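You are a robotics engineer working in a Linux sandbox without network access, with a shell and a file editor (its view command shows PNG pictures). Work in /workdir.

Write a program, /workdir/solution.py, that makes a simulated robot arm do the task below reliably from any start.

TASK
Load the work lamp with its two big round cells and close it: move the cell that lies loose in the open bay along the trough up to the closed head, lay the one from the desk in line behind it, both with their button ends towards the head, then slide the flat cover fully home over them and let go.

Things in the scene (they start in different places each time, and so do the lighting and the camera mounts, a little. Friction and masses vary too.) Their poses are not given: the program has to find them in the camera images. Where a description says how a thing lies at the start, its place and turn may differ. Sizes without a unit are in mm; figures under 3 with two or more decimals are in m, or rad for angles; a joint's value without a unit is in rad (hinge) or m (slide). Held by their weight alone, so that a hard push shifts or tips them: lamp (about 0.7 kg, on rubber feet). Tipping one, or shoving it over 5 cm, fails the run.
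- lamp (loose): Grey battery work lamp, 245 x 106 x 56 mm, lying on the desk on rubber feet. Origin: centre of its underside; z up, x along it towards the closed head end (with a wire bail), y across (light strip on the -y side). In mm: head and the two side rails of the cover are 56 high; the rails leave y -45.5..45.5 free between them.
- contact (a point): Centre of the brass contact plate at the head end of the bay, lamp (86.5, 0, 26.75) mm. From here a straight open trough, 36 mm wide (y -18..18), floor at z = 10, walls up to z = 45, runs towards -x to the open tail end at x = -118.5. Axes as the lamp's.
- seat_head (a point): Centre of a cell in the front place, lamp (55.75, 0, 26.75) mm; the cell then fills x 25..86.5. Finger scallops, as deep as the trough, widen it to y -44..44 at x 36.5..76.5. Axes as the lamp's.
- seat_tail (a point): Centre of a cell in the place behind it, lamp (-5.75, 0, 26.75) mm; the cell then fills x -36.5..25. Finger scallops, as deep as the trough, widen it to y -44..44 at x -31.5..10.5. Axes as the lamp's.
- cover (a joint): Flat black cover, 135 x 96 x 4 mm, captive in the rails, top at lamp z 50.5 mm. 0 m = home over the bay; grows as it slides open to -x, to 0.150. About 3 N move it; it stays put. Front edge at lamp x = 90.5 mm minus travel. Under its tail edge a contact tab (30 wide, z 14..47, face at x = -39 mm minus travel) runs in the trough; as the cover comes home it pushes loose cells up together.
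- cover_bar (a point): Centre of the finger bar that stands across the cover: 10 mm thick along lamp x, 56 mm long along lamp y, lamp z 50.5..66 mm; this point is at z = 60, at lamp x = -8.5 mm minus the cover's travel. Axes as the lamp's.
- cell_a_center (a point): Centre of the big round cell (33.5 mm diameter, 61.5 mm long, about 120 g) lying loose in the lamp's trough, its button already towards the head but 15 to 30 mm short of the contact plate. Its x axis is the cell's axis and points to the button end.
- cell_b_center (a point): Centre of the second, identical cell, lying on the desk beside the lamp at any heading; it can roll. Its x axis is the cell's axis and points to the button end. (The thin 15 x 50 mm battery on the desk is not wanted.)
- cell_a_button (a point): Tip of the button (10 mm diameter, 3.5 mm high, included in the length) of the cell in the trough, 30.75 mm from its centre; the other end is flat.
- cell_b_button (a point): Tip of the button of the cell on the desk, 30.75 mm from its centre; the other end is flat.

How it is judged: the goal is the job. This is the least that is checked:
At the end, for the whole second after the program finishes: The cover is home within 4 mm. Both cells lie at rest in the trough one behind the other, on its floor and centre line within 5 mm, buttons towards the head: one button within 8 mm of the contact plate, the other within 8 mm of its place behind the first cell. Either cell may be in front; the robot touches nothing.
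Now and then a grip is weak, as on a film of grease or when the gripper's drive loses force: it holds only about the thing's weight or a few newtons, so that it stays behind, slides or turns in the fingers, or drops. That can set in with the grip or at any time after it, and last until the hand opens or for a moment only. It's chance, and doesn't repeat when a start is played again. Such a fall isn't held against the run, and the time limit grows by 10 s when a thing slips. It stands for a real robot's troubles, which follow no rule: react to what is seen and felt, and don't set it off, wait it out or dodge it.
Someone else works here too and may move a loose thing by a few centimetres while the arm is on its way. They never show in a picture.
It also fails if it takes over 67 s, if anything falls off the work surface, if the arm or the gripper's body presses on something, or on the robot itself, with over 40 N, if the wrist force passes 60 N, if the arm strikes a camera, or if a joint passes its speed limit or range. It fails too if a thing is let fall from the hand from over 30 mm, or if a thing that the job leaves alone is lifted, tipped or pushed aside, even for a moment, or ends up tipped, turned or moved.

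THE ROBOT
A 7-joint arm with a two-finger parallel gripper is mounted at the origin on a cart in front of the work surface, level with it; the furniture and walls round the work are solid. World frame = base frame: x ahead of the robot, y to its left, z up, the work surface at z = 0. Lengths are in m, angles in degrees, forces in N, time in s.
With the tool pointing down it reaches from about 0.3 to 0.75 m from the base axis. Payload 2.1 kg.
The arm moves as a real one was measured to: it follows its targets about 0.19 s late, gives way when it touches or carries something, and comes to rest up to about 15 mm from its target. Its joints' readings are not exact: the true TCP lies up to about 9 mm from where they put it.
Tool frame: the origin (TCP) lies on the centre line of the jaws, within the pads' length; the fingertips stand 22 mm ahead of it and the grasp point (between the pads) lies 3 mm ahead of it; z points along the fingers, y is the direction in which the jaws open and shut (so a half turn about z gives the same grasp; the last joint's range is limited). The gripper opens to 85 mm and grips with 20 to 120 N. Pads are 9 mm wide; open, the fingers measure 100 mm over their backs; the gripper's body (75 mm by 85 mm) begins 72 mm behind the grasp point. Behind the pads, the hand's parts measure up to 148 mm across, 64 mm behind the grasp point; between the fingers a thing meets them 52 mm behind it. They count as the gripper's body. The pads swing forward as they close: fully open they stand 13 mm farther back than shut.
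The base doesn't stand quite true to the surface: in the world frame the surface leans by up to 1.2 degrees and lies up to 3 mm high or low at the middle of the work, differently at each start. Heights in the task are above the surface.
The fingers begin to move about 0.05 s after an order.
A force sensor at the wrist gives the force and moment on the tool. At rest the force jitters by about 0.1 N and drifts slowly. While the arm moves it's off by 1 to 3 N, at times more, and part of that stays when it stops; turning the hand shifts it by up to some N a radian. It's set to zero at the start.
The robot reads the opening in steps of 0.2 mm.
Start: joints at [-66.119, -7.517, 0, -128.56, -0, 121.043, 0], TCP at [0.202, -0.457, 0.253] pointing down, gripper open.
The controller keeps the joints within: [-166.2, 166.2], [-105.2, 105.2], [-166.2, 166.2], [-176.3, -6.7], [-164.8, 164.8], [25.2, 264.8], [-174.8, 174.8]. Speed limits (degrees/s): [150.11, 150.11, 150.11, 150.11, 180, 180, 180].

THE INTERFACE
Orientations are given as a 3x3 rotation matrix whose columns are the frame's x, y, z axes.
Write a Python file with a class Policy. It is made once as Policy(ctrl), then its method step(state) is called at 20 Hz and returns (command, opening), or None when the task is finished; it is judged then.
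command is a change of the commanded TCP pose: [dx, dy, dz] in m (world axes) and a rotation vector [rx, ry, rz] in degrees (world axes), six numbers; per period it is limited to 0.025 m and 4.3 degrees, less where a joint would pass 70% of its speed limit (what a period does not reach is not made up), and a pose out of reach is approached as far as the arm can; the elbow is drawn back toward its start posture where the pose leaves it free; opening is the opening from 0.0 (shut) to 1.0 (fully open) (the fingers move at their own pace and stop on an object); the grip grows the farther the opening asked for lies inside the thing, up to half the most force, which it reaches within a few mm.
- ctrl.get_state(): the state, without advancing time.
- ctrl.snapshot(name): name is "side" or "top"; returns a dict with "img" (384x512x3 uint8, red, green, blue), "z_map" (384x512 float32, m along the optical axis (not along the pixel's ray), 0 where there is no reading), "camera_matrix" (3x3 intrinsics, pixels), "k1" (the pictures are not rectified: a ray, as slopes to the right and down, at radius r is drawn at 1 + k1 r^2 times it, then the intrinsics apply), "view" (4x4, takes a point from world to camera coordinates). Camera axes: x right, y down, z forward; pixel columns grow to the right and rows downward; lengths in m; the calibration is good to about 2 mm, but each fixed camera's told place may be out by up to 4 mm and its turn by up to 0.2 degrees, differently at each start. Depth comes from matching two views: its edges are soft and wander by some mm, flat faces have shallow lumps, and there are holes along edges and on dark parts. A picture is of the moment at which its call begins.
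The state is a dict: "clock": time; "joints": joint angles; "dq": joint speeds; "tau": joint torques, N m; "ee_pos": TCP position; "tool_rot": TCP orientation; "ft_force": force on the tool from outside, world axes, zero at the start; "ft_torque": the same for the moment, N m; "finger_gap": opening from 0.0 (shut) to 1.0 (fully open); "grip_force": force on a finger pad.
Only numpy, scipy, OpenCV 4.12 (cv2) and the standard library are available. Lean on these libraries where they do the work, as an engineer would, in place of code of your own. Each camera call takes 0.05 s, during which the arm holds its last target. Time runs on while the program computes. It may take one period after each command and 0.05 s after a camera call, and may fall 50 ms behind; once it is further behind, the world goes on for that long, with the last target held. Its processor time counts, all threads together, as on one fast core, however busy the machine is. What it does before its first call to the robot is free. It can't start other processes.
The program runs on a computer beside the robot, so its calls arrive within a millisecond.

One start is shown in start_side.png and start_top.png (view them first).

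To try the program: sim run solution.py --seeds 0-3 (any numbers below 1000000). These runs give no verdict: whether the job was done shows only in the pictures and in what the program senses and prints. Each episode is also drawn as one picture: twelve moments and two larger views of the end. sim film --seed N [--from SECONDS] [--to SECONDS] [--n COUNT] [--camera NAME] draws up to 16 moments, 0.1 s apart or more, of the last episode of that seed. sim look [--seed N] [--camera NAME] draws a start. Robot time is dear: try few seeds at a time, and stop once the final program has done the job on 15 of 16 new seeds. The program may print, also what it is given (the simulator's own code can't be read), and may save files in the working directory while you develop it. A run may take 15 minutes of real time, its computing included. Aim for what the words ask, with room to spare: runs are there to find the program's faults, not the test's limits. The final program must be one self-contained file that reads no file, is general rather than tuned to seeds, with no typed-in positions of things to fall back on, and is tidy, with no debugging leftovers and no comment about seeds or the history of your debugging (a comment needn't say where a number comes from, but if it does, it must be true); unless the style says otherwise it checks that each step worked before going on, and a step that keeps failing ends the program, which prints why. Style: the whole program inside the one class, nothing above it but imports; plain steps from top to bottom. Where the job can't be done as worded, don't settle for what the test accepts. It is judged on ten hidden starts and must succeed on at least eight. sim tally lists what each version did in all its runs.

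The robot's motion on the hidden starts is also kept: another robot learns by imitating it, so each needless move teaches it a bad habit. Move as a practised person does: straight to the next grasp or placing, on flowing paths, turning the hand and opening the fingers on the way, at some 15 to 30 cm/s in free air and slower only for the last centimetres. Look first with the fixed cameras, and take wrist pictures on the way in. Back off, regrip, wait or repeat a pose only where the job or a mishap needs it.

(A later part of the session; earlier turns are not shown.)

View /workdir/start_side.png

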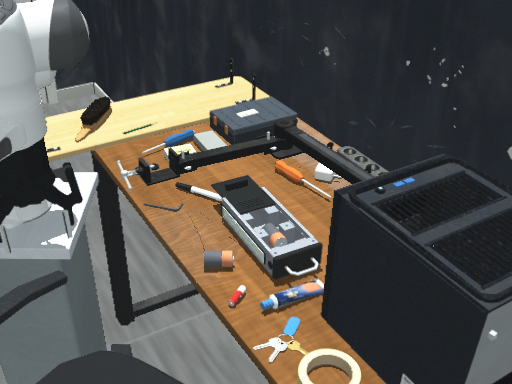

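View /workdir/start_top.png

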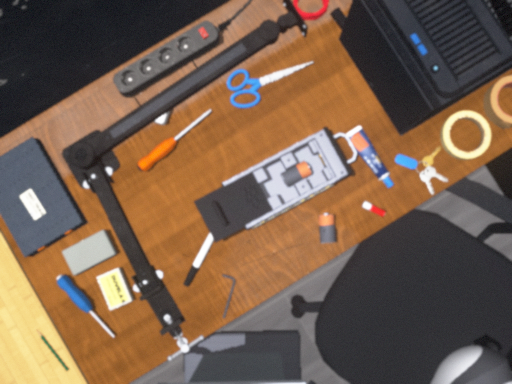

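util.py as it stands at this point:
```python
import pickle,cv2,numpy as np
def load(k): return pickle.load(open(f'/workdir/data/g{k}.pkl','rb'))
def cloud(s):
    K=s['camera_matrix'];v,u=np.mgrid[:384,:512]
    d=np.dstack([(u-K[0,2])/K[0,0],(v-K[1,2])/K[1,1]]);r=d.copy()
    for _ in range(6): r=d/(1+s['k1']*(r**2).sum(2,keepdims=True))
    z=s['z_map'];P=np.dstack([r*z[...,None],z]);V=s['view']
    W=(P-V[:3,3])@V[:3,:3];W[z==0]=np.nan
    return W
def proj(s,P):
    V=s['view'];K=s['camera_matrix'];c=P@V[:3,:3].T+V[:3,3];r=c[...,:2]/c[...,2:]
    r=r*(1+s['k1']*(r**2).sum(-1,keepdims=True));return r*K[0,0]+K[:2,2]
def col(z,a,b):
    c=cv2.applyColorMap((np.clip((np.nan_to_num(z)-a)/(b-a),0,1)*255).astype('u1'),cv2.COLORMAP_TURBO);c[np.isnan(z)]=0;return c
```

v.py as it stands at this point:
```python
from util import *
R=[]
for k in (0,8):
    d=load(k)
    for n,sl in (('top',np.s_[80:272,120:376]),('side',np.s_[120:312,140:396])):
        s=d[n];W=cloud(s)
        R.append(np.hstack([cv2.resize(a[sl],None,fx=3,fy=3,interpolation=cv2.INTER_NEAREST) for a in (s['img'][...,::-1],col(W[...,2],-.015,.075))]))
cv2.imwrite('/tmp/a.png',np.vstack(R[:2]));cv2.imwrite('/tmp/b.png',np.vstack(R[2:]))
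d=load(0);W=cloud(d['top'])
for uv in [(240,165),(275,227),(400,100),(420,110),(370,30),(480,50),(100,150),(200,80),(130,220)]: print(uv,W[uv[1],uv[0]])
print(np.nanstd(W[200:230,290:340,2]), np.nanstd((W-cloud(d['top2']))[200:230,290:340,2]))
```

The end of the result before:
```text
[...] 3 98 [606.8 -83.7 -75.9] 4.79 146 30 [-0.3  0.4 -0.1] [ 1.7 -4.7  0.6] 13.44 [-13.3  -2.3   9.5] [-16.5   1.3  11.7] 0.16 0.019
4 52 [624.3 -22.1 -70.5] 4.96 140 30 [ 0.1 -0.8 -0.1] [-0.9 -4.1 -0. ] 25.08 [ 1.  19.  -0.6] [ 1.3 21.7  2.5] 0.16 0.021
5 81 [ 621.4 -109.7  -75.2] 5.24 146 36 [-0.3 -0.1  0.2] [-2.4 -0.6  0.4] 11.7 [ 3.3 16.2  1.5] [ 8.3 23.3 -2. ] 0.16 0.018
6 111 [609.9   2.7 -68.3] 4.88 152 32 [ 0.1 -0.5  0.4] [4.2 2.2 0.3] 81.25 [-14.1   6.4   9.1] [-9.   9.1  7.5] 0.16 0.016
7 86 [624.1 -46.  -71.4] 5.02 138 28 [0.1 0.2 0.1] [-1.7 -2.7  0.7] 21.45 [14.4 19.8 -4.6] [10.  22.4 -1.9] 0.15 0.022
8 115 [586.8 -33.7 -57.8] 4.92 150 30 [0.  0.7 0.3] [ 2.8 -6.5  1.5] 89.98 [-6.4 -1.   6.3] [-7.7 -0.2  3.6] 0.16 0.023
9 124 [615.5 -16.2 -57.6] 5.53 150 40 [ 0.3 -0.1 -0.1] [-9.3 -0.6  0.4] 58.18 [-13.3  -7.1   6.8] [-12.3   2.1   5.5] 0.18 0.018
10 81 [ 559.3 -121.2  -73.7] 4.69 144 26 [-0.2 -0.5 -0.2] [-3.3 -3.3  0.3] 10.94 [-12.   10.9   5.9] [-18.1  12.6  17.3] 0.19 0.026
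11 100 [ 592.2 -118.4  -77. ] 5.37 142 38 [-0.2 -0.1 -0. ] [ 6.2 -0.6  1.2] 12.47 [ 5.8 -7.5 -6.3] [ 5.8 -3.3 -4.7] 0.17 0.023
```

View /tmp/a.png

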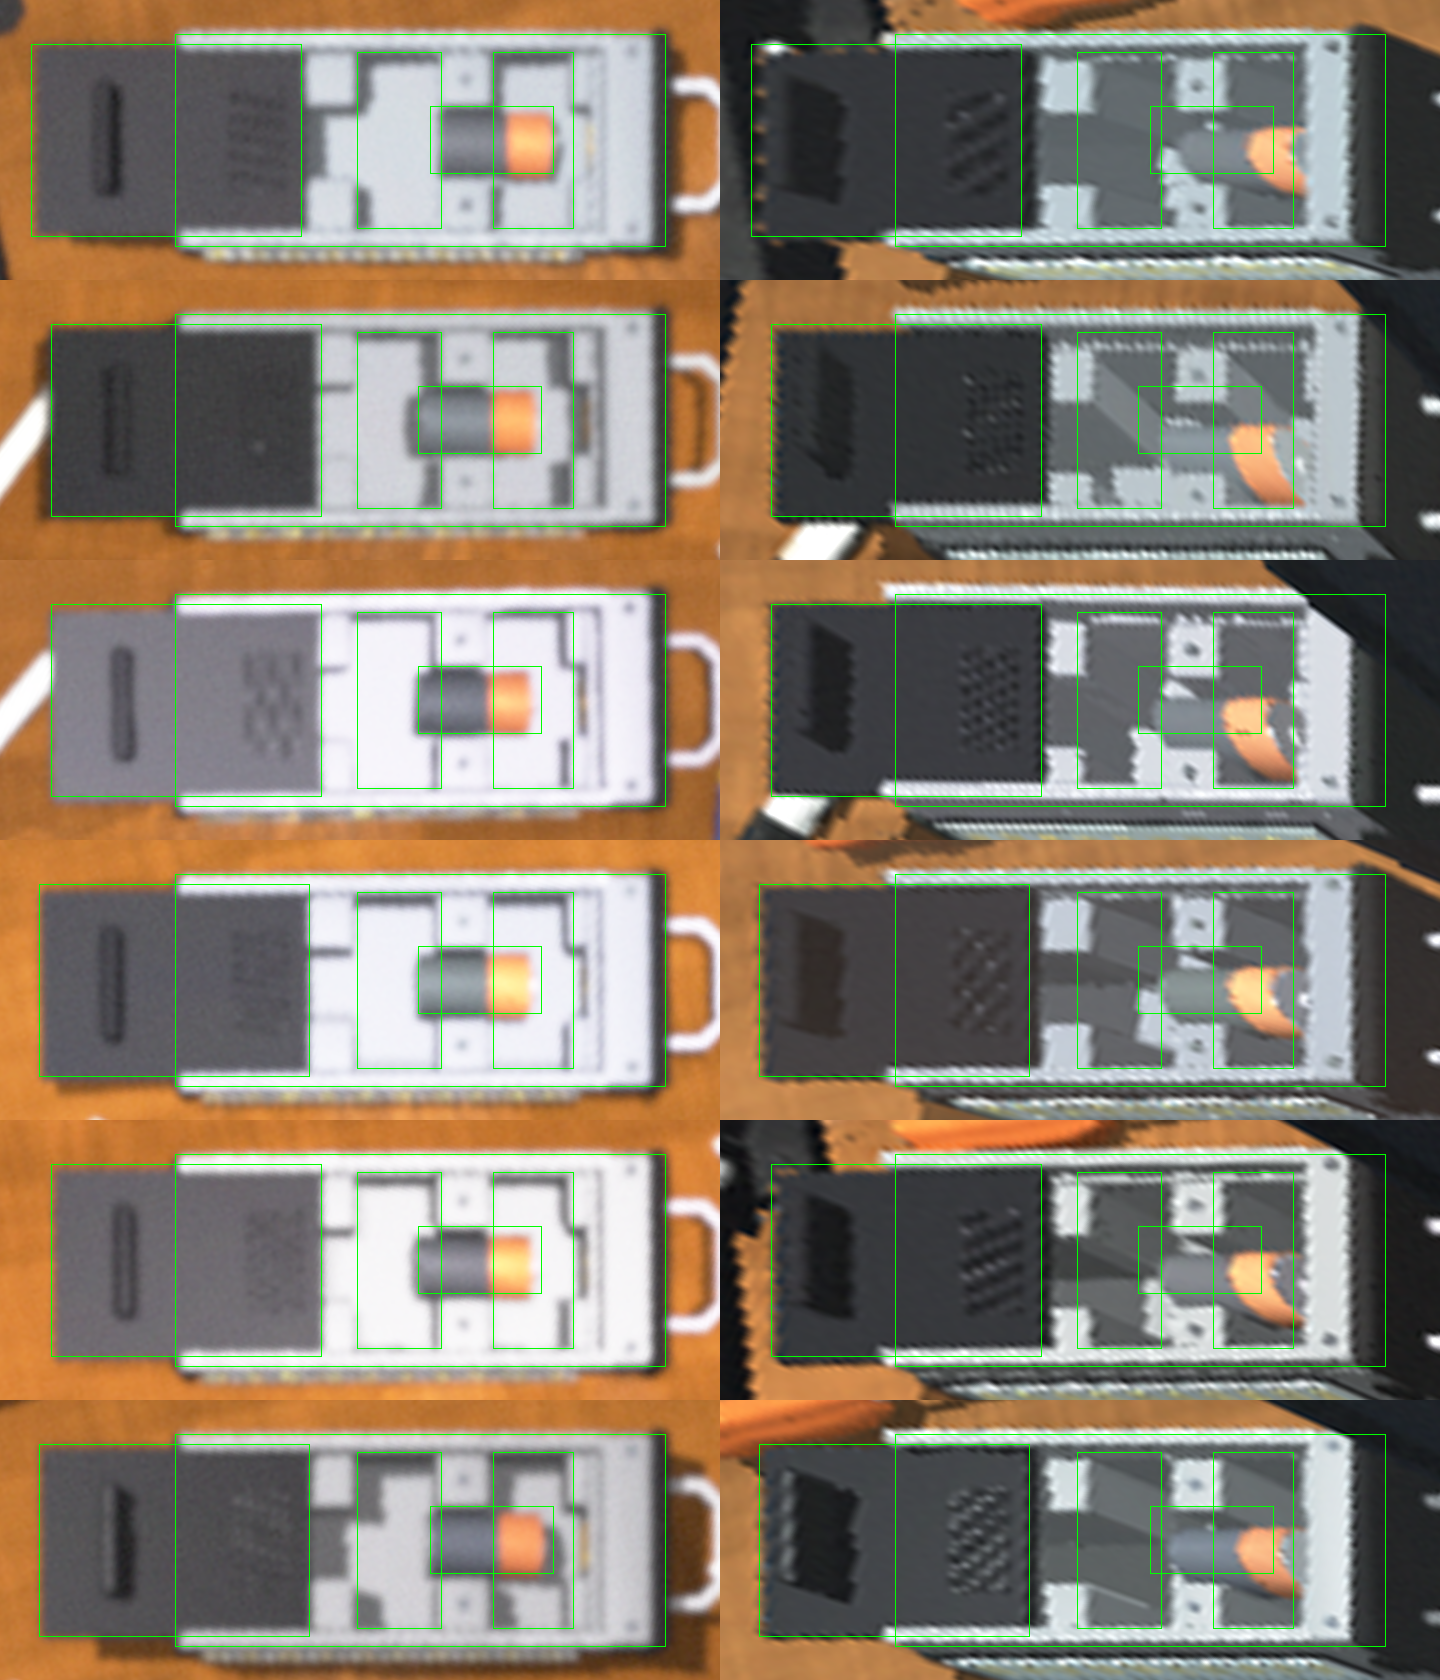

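```bash
cd /workdir; cat > probe.py <<'E'
import numpy as np, pickle
from scipy.spatial.transform import Rotation as Ro
class Policy:
    def __init__(s, ctrl):
        s.c=ctrl; s.st=ctrl.get_state(); s.p=s.st['ee_pos'].copy(); s.R=Ro.from_matrix(s.st['tool_rot']); s.log=[]; s.sn=[]; s.o=1.; s.g=s.run()
    def step(s, st):
        s.st=st; r=next(s.g,None); s.log.append((st,s.p.copy(),s.R.as_matrix(),s.o))
        if r is None: pickle.dump((s.log,s.sn),open('/workdir/probe.pkl','wb'))
        return r
    def mv(s,p,yaw,T):
        p0=s.p.copy();R0=s.R;R1=Ro.from_euler('z',yaw,degrees=True)*Ro.from_euler('x',180,degrees=True);w=(R1*R0.inv()).as_rotvec();n=int(T*20)
        for i in range(1,n+1):
            u=i/n;u=u*u*(3-2*u);q=p0+(np.array(p)-p0)*u;R=Ro.from_rotvec(w*u)*R0
            d=np.r_[q-s.p,(R*s.R.inv()).as_rotvec(degrees=True)];s.p=q;s.R=R
            yield d,s.o
    def hold(s,T):
        for i in range(int(T*20)): yield np.zeros(6),s.o
    def snap(s): s.sn.append((s.c.get_state(),s.c.snapshot('side'),s.c.snapshot('top')))
    def run(s):
        s.snap(); s.o=0.
        yield from s.mv([.595,.03,.15],-77,3); yield from s.hold(1); s.snap()
        yield from s.mv([.595,.03,.10],-77,1); yield from s.hold(1); s.snap()
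        yield from s.mv([.595,.0,.10],-77,2); yield from s.hold(1)
        yield from s.mv([.595,.03,.10],-77,2); yield from s.hold(1)
        yield from s.mv([.615,.03,.10],-77,2); yield from s.hold(1)
        yield from s.mv([.595,.03,.10],-77,2); yield from s.hold(1)
        yield from s.mv([.595,.03,.12],-77,2); yield from s.hold(1)
        s.o=.7
        yield from s.mv([.476,-.078,.10],20,2); yield from s.hold(1); s.snap()
        s.o=.4; yield from s.hold(1); s.snap()
        yield from s.mv([.476,-.078,.10],-160+270,2); yield from s.hold(1); s.snap()
        s.o=0
        yield from s.mv([.56,.18,.12],-77,3.5); yield from s.hold(1); s.snap()
E
sim run probe.py --seeds 0; cat > v.py <<'E'
from util import *
from scipy.spatial.transform import Rotation as Ro
np.set_printoptions(suppress=True,linewidth=200,precision=1)
log,sn=pickle.load(open('probe.pkl','rb'))
for st,p,R,o in log[::4]: print('%.2f'%st['clock'],p*1e3,(st['ee_pos']-p)*1e3,Ro.from_matrix(st['tool_rot']@R.T).as_rotvec(degrees=True),st['ft_force'],'%.2f'%st['finger_gap'],'%.0f'%st['joints'][6])
R=[]
for st,s,t in sn[1:]:
    u=proj(s,st['ee_pos']);im=s['img'][...,::-1].copy();W=cloud(s)
    c=lambda a:cv2.resize(a[max(int(u[1])-70,0):,int(u[0])-64:][:128,:128],None,fx=3,fy=3,interpolation=cv2.INTER_NEAREST)
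    im[int(u[1]),int(u[0])]=(0,0,255)
    R.append(np.hstack([c(im),c(col(W[...,1]-st['ee_pos'][1],-.08,.08)),t['img'][...,::-1]]))
cv2.imwrite('/tmp/a.png',np.vstack([R[i] for i in (1,2,4,5)]))
E
python3 v.py
```

View /tmp/a.png

```text
seed 0: ran (34.5 s)
  peaks (forces smoothed over 0.04 s; joint_speed as a share of its limit): {'wrist_N': 2.63, 'joint_speed': 0.69}
seed 0 drawn, picture: /workdir/pics/film_13_0.png
1 run
0.00 [ 203.  -456.9  253.7] [-0.3 -0.4  0.1] [-0. -0.  0.] [0. 0. 0.] 1.00 0
0.30 [ 210.4 -447.7  251.7] [-7.5 -9.5  2. ] [-0.  -0.   0.2] [-0.3 -0.2 -0.1] 0.75 -0
0.50 [ 226.5 -427.7  247.5] [-18.7 -25.5   4.4] [0.2 0.1 1.2] [-0.7 -0.4  0.3] 0.40 0
0.70 [ 250.  -398.6  241.3] [-26.9 -38.7   4. ] [0.9 0.7 1.8] [-1.2 -0.6  0. ] 0.05 3
0.90 [ 279.3 -362.1  233.5] [-32.7 -48.2   5.5] [1.1 1.3 2.3] [-0.9 -1.  -0.2] 0.00 7
1.10 [ 313.2 -320.   224.5] [-36.8 -54.4   7.7] [0.9 1.5 2.6] [-0.2 -0.3 -0.2] 0.00 13
1.30 [ 350.3 -274.   214.7] [-39.9 -57.6   9.2] [0.8 1.5 2.8] [-1.5 -0.4 -0.2] 0.00 19
1.50 [ 389.1 -225.8  204.5] [-42.4 -58.6  10.2] [0.5 1.5 3. ] [ 0.4  0.8 -0.2] 0.00 27
1.70 [ 428.2 -177.2  194.1] [-46.3 -57.5  13.4] [-0.1  1.3  3. ] [-0.1  0.  -0.1] 0.00 35
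1.90 [ 466.3 -129.9  184.1] [-51.1 -54.7  15. ] [-0.8  1.   2.9] [ 0.6 -0.2  0. ] 0.00 44
2.10 [501.9 -85.6 174.6] [-53.8 -48.2  13.9] [-0.4  0.5  2.4] [-0.2  0.2  0.7] 0.00 53
2.30 [533.7 -46.1 166.2] [-52.  -42.4  14.5] [-0.   0.3  2. ] [0.2 1.1 0.7] 0.00 61
2.50 [560.3 -13.1 159.2] [-47.3 -36.7  13.7] [0.  0.3 1.8] [-0.1 -0.  -0.5] 0.00 69
2.70 [580.2  11.6 153.9] [-38.8 -26.7  11. ] [0.2 0.2 1.6] [ 0.4  0.9 -0.8] 0.00 76
2.90 [592.2  26.5 150.8] [-27.3 -14.7   6.9] [ 0.5 -0.1  1.3] [ 1.  -0.2  0.3] 0.00 80
3.10 [595.  30. 150.] [-13.9  -1.8   1.8] [ 0.9 -0.3  0.9] [1.1 1.  0.1] 0.00 83
3.30 [595.  30. 150.] [-6.5  3.2 -1.6] [ 0.9 -0.3  0.8] [ 0.6  0.1 -0.1] 0.00 83
3.50 [595.  30. 150.] [-4.7  0.8 -2.2] [ 0.6 -0.3  0.6] [ 0.3  0.2 -0.1] 0.00 83
3.70 [595.  30. 150.] [-4.  -0.6 -2.5] [ 0.2 -0.3  0.6] [ 0.2  0.  -0.1] 0.00 83
3.90 [595.  30. 150.] [-3.7 -1.4 -3. ] [-0.1 -0.3  0.7] [ 0.4 -0.1 -0.3] 0.00 83
4.10 [595.   30.  149.6] [-3.4 -2.3 -3. ] [-0.4 -0.3  0.7] [0.3 0.1 0. ] 0.00 83
4.40 [595.   30.  142.2] [-3.2 -3.2  4. ] [-0.8 -0.3  0.7] [ 0.1  0.2 -0.2] 0.00 83
4.60 [595.   30.  128.7] [-3.8 -4.2 15.2] [-1.  -0.1  0.7] [0.7 0.2 0.3] 0.00 83
4.80 [595.   30.  114.1] [-6.  -4.5 20. ] [-1.1  0.7  0.7] [ 0.1 -0.2 -0.1] 0.00 83
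5.00 [595.  30. 103.] [-4.9 -4.2 16.4] [-1.   0.9  0.7] [ 0.8 -0.4 -0. ] 0.00 83
5.20 [595.  30. 100.] [-4.  -4.1  6. ] [-1.   1.   0.7] [ 0.4 -0.7 -0.6] 0.00 83
5.40 [595.  30. 100.] [-3.8 -4.2 -0.1] [-1.   1.1  0.6] [ 0.3  0.3 -0.6] 0.00 83
5.60 [595.  30. 100.] [-3.6 -3.9 -0.5] [-1.1  1.   0.5] [ 0.3 -0.1 -0. ] 0.00 83
5.80 [595.  30. 100.] [-3.6 -3.8 -0.7] [-1.1  1.   0.3] [ 0.5 -0.  -0.1] 0.00 83
6.00 [595.  30. 100.] [-3.6 -3.7 -1. ] [-1.1  1.   0.2] [0.7 0.  0.1] 0.00 83
6.20 [595.   29.9 100. ] [-3.6 -3.6 -1.2] [-1.1  1.   0. ] [0.5 0.  0. ] 0.00 83
6.50 [595.   28.7 100. ] [-3.6 -2.3 -1.4] [-1.2  1.  -0.1] [ 0.5  0.1 -0.1] 0.00 83
6.70 [595.   26.1 100. ] [-3.5 -0.6 -1.5] [-1.2  1.  -0.2] [0.8 0.2 0.1] 0.00 83
6.90 [595.   22.6 100. ] [-3.5  0.6 -1.6] [-1.2  1.1 -0.2] [0.2 0.2 0.4] 0.00 83
7.10 [595.   18.3 100. ] [-3.3  1.2 -1.8] [-1.2  1.1 -0.2] [0.4 0.4 0.2] 0.00 82
7.30 [595.   13.9 100. ] [-3.2  1.5 -1.9] [-1.1  1.1 -0.2] [ 0.5  0.  -0.3] 0.00 82
7.50 [595.    9.5 100. ] [-3.1  1.5 -2. ] [-1.1  1.1 -0.2] [0.6 0.1 0. ] 0.00 81
7.70 [595.    5.6 100. ] [-3.1  1.1 -2.1] [-1.1  1.1 -0.2] [ 0.5  0.3 -0.3] 0.00 81
7.90 [595.    2.4 100. ] [-3.   0.4 -2.1] [-1.1  1.1 -0.2] [0.6 0.4 0.2] 0.00 80
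8.10 [595.    0.5 100. ] [-3.  -0.9 -2.2] [-1.1  1.1 -0.2] [0.7 0.3 0.2] 0.00 80
8.30 [595.   0. 100.] [-3.  -2.6 -2.2] [-1.1  1.1 -0.2] [ 0.6 -0.1 -0. ] 0.00 79
8.50 [595.   0. 100.] [-3.  -3.5 -2.2] [-1.1  1.1 -0.2] [0.5 0.  0.1] 0.00 79
8.70 [595.   0. 100.] [-3.  -3.3 -2.3] [-1.1  1.1 -0.2] [ 0.5 -0.   0.1] 0.00 79
8.90 [595.   0. 100.] [-3.  -3.1 -2.3] [-1.1  1.1 -0.2] [0.4 0.  0. ] 0.00 79
9.10 [595.   0. 100.] [-3.  -3.2 -2.3] [-1.1  1.1 -0.2] [0.4 0.1 0.1] 0.00 79
9.30 [595.    0.1 100. ] [-3.  -3.3 -2.3] [-1.1  1.1 -0.2] [ 0.4 -0.1  0.1] 0.00 79
9.50 [595.    1.3 100. ] [-3.  -4.4 -2.3] [-1.1  1.1 -0.2] [ 0.3 -0.1 -0. ] 0.00 79
9.70 [595.    3.9 100. ] [-3.  -6.2 -2.3] [-1.1  1.1 -0.2] [ 0.4 -0.3  0.1] 0.00 79
9.90 [595.    7.4 100. ] [-3.  -7.4 -2.3] [-1.1  1.1 -0. ] [ 0.2 -0.1  0. ] 0.00 79
10.10 [595.   11.7 100. ] [-3.  -8.1 -2.3] [-1.   1.1  0.3] [ 0.6 -0.1  0.1] 0.00 79
10.30 [595.   16.1 100. ] [-3.1 -8.6 -2.3] [-1.   1.1  0.6] [ 0.6 -0.5  0.2] 0.00 79
10.50 [595.   20.5 100. ] [-3.1 -8.7 -2.3] [-0.9  1.1  0.9] [ 0.5 -0.1  0.3] 0.00 79
10.70 [595.   24.4 100. ] [-3.2 -8.3 -2.3] [-0.9  1.1  1.2] [ 0.9 -0.3  0.4] 0.00 79
10.90 [595.   27.6 100. ] [-3.4 -7.6 -2.3] [-0.8  1.1  1.4] [ 0.6 -0.2  0.1] 0.00 79
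11.10 [595.   29.5 100. ] [-3.5 -6.3 -2.3] [-0.8  1.1  1.4] [ 0.4 -0.5 -0.3] 0.00 80
11.30 [595.  30. 100.] [-3.6 -4.6 -2.3] [-0.9  1.1  1.4] [ 0.1 -0.3 -0. ] 0.00 80
11.50 [595.  30. 100.] [-3.6 -4.  -2.3] [-0.9  1.1  1.4] [ 0.2 -0.1 -0.3] 0.00 80
11.70 [595.  30. 100.] [-3.6 -4.2 -2.4] [-0.9  1.1  1.4] [ 0.2 -0.2 -0.2] 0.00 80
11.90 [595.  30. 100.] [-3.6 -4.3 -2.4] [-0.9  1.1  1.4] [ 0.4 -0.1 -0.3] 0.00 80
12.10 [595.  30. 100.] [-3.6 -4.2 -2.4] [-0.9  1.1  1.3] [ 0.3 -0.2 -0.3] 0.00 80
12.30 [595.  30. 100.] [-3.6 -4.2 -2.4] [-0.9  1.1  1.3] [ 0.3 -0.  -0.3] 0.00 80
12.50 [595.9  30.  100. ] [-4.4 -4.2 -2.4] [-0.9  1.1  1.3] [ 0.5 -0.1 -0.1] 0.00 80
12.70 [597.6  30.  100. ] [-6.1 -4.2 -2.4] [-0.9  1.1  1.3] [ 0.5 -0.1 -0.2] 0.00 80
12.90 [600.  30. 100.] [-8.5 -4.3 -2.4] [-0.9  1.1  1.3] [ 0.4  0.1 -0.1] 0.00 80
13.10 [602.8  30.  100. ] [-10.8  -4.4  -2. ] [-0.9  1.   1.2] [ 0.5  0.1 -0.3] 0.00 80
13.30 [605.7  30.  100. ] [-11.8  -4.5  -0.4] [-0.9  0.8  1.2] [ 0.5 -0.3 -0.5] 0.00 80
13.50 [608.7  30.  100. ] [-11.9  -4.5   0.9] [-0.9  0.6  1.2] [-0.   0.2 -0.1] 0.00 80
13.70 [611.3  30.  100. ] [-11.4  -4.4   0.8] [-0.9  0.4  1.2] [ 0.3 -0.1 -0.1] 0.00 80
13.90 [613.4  30.  100. ] [-10.2  -4.4   0.3] [-0.9  0.3  1.2] [ 0.  -0.   0.2] 0.00 80
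14.10 [614.7  30.  100. ] [-8.7 -4.3  0.1] [-0.9  0.1  1.1] [0.1 0.2 0.5] 0.00 80
14.30 [615.  30. 100.] [-7.1 -4.3 -0.2] [-0.9  0.   1.1] [0.3 0.2 0.1] 0.00 80
14.50 [615.  30. 100.] [-6.2 -4.3 -0.3] [-0.9  0.   1.1] [0.3 0.1 0.1] 0.00 80
14.70 [615.  30. 100.] [-6.  -4.2 -0.4] [-0.9  0.   1.1] [ 0.3 -0.2  0.1] 0.00 80
14.90 [615.  30. 100.] [-6.  -4.2 -0.4] [-0.9  0.   1.1] [ 0.2 -0.2  0. ] 0.00 80
15.10 [615.  30. 100.] [-6.  -4.2 -0.4] [-0.9  0.   1.1] [ 0.4 -0.   0.1] 0.00 80
15.30 [615.  30. 100.] [-6.  -4.2 -0.4] [-0.9  0.   1.1] [ 0.3 -0.1  0. ] 0.00 80
15.50 [614.1  30.  100. ] [-5.2 -4.2 -0.4] [-0.9  0.   1.1] [ 0.3 -0.2 -0. ] 0.00 80
15.70 [612.4  30.  100. ] [-3.4 -4.2 -0.4] [-0.9  0.   1.1] [ 0.2 -0.2  0.1] 0.00 80
15.90 [610.  30. 100.] [-1.1 -4.1 -0.4] [-0.9  0.   1.1] [ 0.3 -0.1 -0. ] 0.00 80
16.10 [607.2  30.  100. ] [ 1.7 -4.  -0.4] [-0.9  0.   1.1] [ 0.5 -0.   0.1] 0.00 80
16.30 [604.3  30.  100. ] [ 4.7 -3.8 -0.4] [-0.9  0.   1.1] [ 0.4 -0.2 -0. ] 0.00 80
16.50 [601.3  30.  100. ] [ 6.2 -3.7 -1.6] [-0.9  0.2  1.1] [0.6 0.1 0. ] 0.00 80
16.70 [598.7  30.  100. ] [ 6.5 -3.7 -3.5] [-0.9  0.4  1.1] [ 0.2  0.2 -0.1] 0.00 80
16.90 [596.6  30.  100. ] [ 6.5 -3.6 -5.2] [-0.9  0.7  1.1] [ 1.  -0.   0.1] 0.00 80
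17.10 [595.3  30.  100. ] [ 5.9 -3.6 -6.1] [-0.9  0.9  1.1] [0.8 0.1 0.4] 0.00 80
17.30 [595.  30. 100.] [ 4.5 -3.6 -5.9] [-0.9  0.9  1.1] [ 0.3 -0.1  0. ] 0.00 80
17.50 [595.  30. 100.] [ 3.7 -3.7 -5.5] [-0.9  0.9  1.1] [ 0.4 -0.3 -0. ] 0.00 80
17.70 [595.  30. 100.] [ 3.5 -3.7 -5.5] [-0.9  1.   1.1] [ 0.4 -0.3 -0.2] 0.00 80
17.90 [595.  30. 100.] [ 3.4 -3.7 -5.5] [-0.9  1.   1.1] [ 0.4 -0.2 -0.1] 0.00 80
18.10 [595.  30. 100.] [ 3.4 -3.7 -5.5] [-0.9  1.   1.1] [ 0.5 -0.3 -0.3] 0.00 80
18.30 [595.  30. 100.] [ 3.4 -3.7 -5.6] [-0.9  1.   1.1] [ 0.6 -0.3 -0.2] 0.00 80
18.50 [595.   30.  100.9] [ 3.4 -3.7 -6.4] [-0.9  1.   1.1] [ 0.4 -0.4 -0.2] 0.00 80
18.70 [595.   30.  102.6] [ 3.6 -3.7 -7.7] [-0.9  0.9  1.1] [ 0.5 -0.2 -0.2] 0.00 80
18.90 [595.  30. 105.] [ 4.1 -3.7 -8.7] [-0.9  0.8  1.1] [ 0.6 -0.1 -0.3] 0.00 80
19.10 [595.   30.  107.8] [ 5.  -3.6 -9.3] [-0.9  0.6  1.1] [ 0.5 -0.2 -0.1] 0.00 80
19.30 [595.   30.  110.7] [ 5.9 -3.6 -9.7] [-0.9  0.3  1.1] [ 0.   0.1 -0.1] 0.00 80
19.50 [595.   30.  113.7] [ 6.8 -3.6 -9.9] [-0.9  0.1  1.1] [ 0.4  0.1 -0. ] 0.00 80
19.70 [595.   30.  116.3] [ 7.6 -3.5 -9.8] [-0.9 -0.1  1.1] [ 0.5 -0.  -0.2] 0.00 80
19.90 [595.   30.  118.4] [ 7.6 -3.6 -9.3] [-0.9 -0.2  1.1] [-0.  -0.1 -0. ] 0.00 80
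20.10 [595.   30.  119.7] [ 7.4 -3.6 -8.3] [-0.9 -0.2  1.1] [ 0.5 -0.1 -0. ] 0.00 80
20.30 [595.  30. 120.] [ 7.3 -3.6 -7.1] [-0.9 -0.2  1.1] [0.4 0.1 0.1] 0.00 80
20.50 [595.  30. 120.] [ 7.2 -3.6 -6.5] [-0.9 -0.2  1.1] [ 0.6 -0.1 -0.1] 0.00 80
20.70 [595.  30. 120.] [ 7.2 -3.6 -6.5] [-0.9 -0.2  1.1] [ 0.6  0.  -0.1] 0.00 80
20.90 [595.  30. 120.] [ 7.2 -3.6 -6.5] [-0.9 -0.2  1.1] [ 0.6 -0.  -0.1] 0.00 80
21.10 [595.  30. 120.] [ 7.2 -3.6 -6.5] [-0.9 -0.2  1.1] [ 0.5  0.  -0. ] 0.00 80
21.30 [594.8  29.8 120. ] [ 7.4 -3.4 -6.5] [-0.9 -0.2  0.9] [ 0.6  0.1 -0.2] 0.00 80
21.50 [589.9  25.4 119.1] [12.2  1.  -5.7] [-0.9 -0.2 -3.1] [ 0.7  0.1 -0.2] 0.25 80
21.70 [579.6  16.1 117.4] [18.9  9.6 -5. ] [-0.9 -0.  -9.1] [0.3 0.  0.2] 0.60 77
21.90 [565.5   3.2 115. ] [23.1 15.6 -4.3] [ -1.    0.6 -13.6] [0.  0.7 0.6] 0.70 70
22.10 [548.8 -11.9 112.2] [26.  15.9 -3.3] [ -1.1   1.1 -16.7] [-0.1 -0.4  1.1] 0.70 58
22.30 [531.  -28.  109.3] [27.9 16.4 -3.1] [ -0.9   1.3 -18.2] [-0.5  1.  -0.1] 0.70 43
22.50 [513.7 -43.8 106.3] [27.8 16.3 -3.3] [ -0.7   1.3 -18.3] [-2.2 -0.1  0.6] 0.70 27
22.70 [498.  -58.  103.7] [25.6 14.4 -3.4] [ -0.6   1.3 -16.8] [-2.3 -0.   0.9] 0.70 11
22.90 [485.7 -69.2 101.6] [21.3 10.9 -3.7] [ -0.6   1.3 -13.9] [-2.9 -0.2  0.3] 0.70 -3
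23.10 [477.9 -76.3 100.3] [15.1  6.7 -4.1] [-0.5  1.4 -9.5] [-3.7 -0.6  0.4] 0.70 -16
23.30 [476. -78. 100.] [ 7.5  1.7 -4.8] [-0.5  1.4 -3.8] [-3.2 -1.7  0.6] 0.70 -24
23.50 [476. -78. 100.] [ 3.5  0.1 -4.7] [-0.5  1.3 -1. ] [-3.2 -1.1 -0.1] 0.70 -27
23.70 [476. -78. 100.] [ 3.   0.2 -4.3] [-0.5  1.3 -0.4] [-3.2 -2.   0.3] 0.70 -27
23.90 [476. -78. 100.] [ 3.   0.2 -4.3] [-0.5  1.3 -0.3] [-3.  -1.8  0.1] 0.70 -27
24.10 [476. -78. 100.] [ 3.   0.1 -4.3] [-0.5  1.3 -0.3] [-3.  -1.9  0.1] 0.70 -28
24.30 [476. -78. 100.] [ 2.9 -0.4 -4.3] [-0.5  1.3 -0.3] [-2.9 -2.   0. ] 0.70 -28
24.60 [476. -78. 100.] [ 2.9 -0.9 -4.3] [-0.5  1.3 -0.3] [-3.  -1.8  0.2] 0.45 -28
24.80 [476. -78. 100.] [ 2.8 -1.3 -4.3] [-0.5  1.3 -0.3] [-3.2 -1.6  0.2] 0.40 -28
25.00 [476. -78. 100.] [ 2.7 -1.7 -4.3] [-0.5  1.3 -0.4] [-3.3 -1.8  0.1] 0.40 -28
25.20 [476. -78. 100.] [ 2.7 -1.9 -4.3] [-0.5  1.3 -0.4] [-3.1 -1.8  0.1] 0.40 -28
25.40 [476. -78. 100.] [ 2.7 -1.8 -4.3] [-0.5  1.3 -0.5] [-3.2 -1.9  0.1] 0.40 -28
25.70 [476. -78. 100.] [ 2.7 -1.8 -4.3] [-0.6  1.3 -3.9] [-3.4 -2.   0.4] 0.40 -28
25.90 [476. -78. 100.] [ 2.7 -1.8 -4.3] [-0.6  1.2 -8.7] [-3.2 -1.8 -0.1] 0.40 -31
26.10 [476. -78. 100.] [ 2.7 -1.8 -4.3] [ -0.7   1.2 -12.7] [-3.  -2.5  0.8] 0.40 -38
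26.30 [476. -78. 100.] [ 2.7 -1.8 -4.3] [ -0.7   1.2 -15.4] [-3.  -2.5 -0.3] 0.40 -48
26.50 [476. -78. 100.] [ 2.6 -1.8 -4.3] [ -0.7   1.2 -16.7] [-3.2 -3.   0.4] 0.40 -60
26.70 [476. -78. 100.] [ 2.6 -1.7 -4.4] [ -0.7   1.2 -16.7] [-3.1 -3.3 -0.1] 0.40 -73
26.90 [476. -78. 100.] [ 2.6 -1.  -4.5] [ -0.7   1.2 -15.4] [-2.9 -4.1 -0.4] 0.40 -86
27.10 [476. -78. 100.] [ 2.5 -0.4 -4.6] [ -0.6   1.3 -12.7] [-1.2 -4.6 -0.1] 0.40 -98
27.30 [476. -78. 100.] [ 2.3 -0.5 -4.7] [-0.6  1.3 -8.7] [-1.2 -5.2 -0.9] 0.40 -108
27.50 [476. -78. 100.] [ 2.2 -0.6 -4.7] [-0.5  1.3 -3.5] [-1.2 -4.6  0.6] 0.40 -114
27.70 [476. -78. 100.] [ 2.2 -0.6 -4.8] [-0.5  1.3 -1. ] [-1.3 -5.1 -0.1] 0.40 -117
27.90 [476. -78. 100.] [ 2.2 -0.6 -4.8] [-0.5  1.4 -0.5] [-1.3 -5.2  0. ] 0.40 -117
28.10 [476. -78. 100.] [ 2.2 -0.6 -4.8] [-0.5  1.4 -0.4] [-1.3 -5.1  0.1] 0.40 -118
28.30 [476. -78. 100.] [ 2.1 -0.6 -4.8] [-0.5  1.4 -0.4] [-1.4 -5.   0. ] 0.40 -118
28.50 [476.1 -77.8 100. ] [ 2.1 -0.7 -4.8] [-0.5  1.4 -0.5] [-1.4 -5.2  0. ] 0.40 -118
28.80 [477.2 -74.2 100.3] [ 0.9 -4.3 -5.1] [-0.5  1.3 -2.7] [-1.3 -5.2  0.1] 0.16 -118
29.00 [479.8 -66.3 100.9] [ -1.5 -11.4  -5.7] [-0.5  1.3 -6.2] [-0.6 -5.5  0.6] 0.00 -119
29.20 [483.6 -54.6 101.8] [ -4.3 -16.8  -6.6] [-0.6  1.3 -9.4] [-1.  -6.4  0.1] 0.00 -123
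29.40 [488.5 -39.7 103. ] [ -7.4 -19.6  -7.4] [ -0.6   1.2 -12.2] [-1.4 -5.8  0.5] 0.00 -129
29.60 [494.1 -22.3 104.3] [-10.8 -21.8  -8.1] [ -0.5   1.1 -14.5] [-1.1 -4.7 -1.1] 0.00 -137
29.80 [500.5  -2.8 105.8] [-12.2 -23.9  -7. ] [ -0.5   0.7 -16.4] [ 0.2 -4.4 -0.1] 0.00 -146
30.00 [507.3  18.2 107.5] [-12.8 -25.3  -4.7] [ -0.3   0.1 -17.8] [ 0.8 -4.8 -1.3] 0.00 -156
30.20 [514.4  40.  109.1] [-13.8 -25.4  -2.5] [  0.   -0.4 -18.8] [ 1.3 -5.7  0.6] 0.00 -168
30.40 [521.6  62.  110.9] [-19.4 -26.3  -4.5] [ -0.   -0.  -24.4] [ 2.3 -3.6  0.1] 0.00 -172
30.60 [528.7  83.8 112.5] [-29.4 -42.9 -11.3] [ -1.5   0.5 -31.1] [ 2.1 -4.7  0.1] 0.00 -173
30.80 [535.5 104.8 114.2] [-38.6 -52.6 -16.7] [ -4.1   0.6 -32.5] [ 1.6 -3.2 -0.1] 0.00 -174
31.00 [541.9 124.3 115.7] [-39.5 -55.1 -13.8] [ -6.8  -0.8 -30.8] [ 1.4 -1.6 -0.3] 0.00 -174
31.20 [547.5 141.7 117. ] [-26.9 -74.    4.8] [-11.5  -5.3 -31.1] [ 2.1 -1.5  0.3] 0.00 -174
31.40 [552.4 156.6 118.2] [-15.4 -99.   32.1] [-16.5 -11.3 -34.1] [ 1.8 -2.7  0. ] 0.00 -174
31.60 [556.2 168.3 119.1] [-18.  -94.9  47.7] [-16.2 -14.5 -38. ] [ 2.2 -3.2  2.6] 0.00 -174
31.80 [558.8 176.2 119.7] [-46.4 -47.7  11. ] [ -9.3  -7.3 -39.8] [ 3.2 -1.1 -0.7] 0.00 -174
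32.00 [559.9 179.8 120. ] [-76.   -1.1 -14.2] [ -4.9  -1.9 -38.3] [ 1.2 -0.7 -1. ] 0.00 -174
32.20 [560. 180. 120.] [-87.9  19.2 -16.1] [ -3.6  -0.9 -36.3] [ 1.3 -0.5 -0.3] 0.00 -174
32.40 [560. 180. 120.] [-88.   21.1 -13.1] [ -3.3  -1.2 -36.1] [ 1.6 -0.8  0.2] 0.00 -174
32.60 [560. 180. 120.] [-87.9  21.2 -12.9] [ -3.3  -1.2 -36.1] [ 1.7 -1.  -0. ] 0.00 -174
32.80 [560. 180. 120.] [-87.9  21.2 -12.9] [ -3.3  -1.2 -36.1] [ 1.8 -1.  -0.2] 0.00 -174
33.00 [560. 180. 120.] [-87.9  21.2 -12.9] [ -3.3  -1.2 -36.1] [ 1.7 -1.   0. ] 0.00 -174
```

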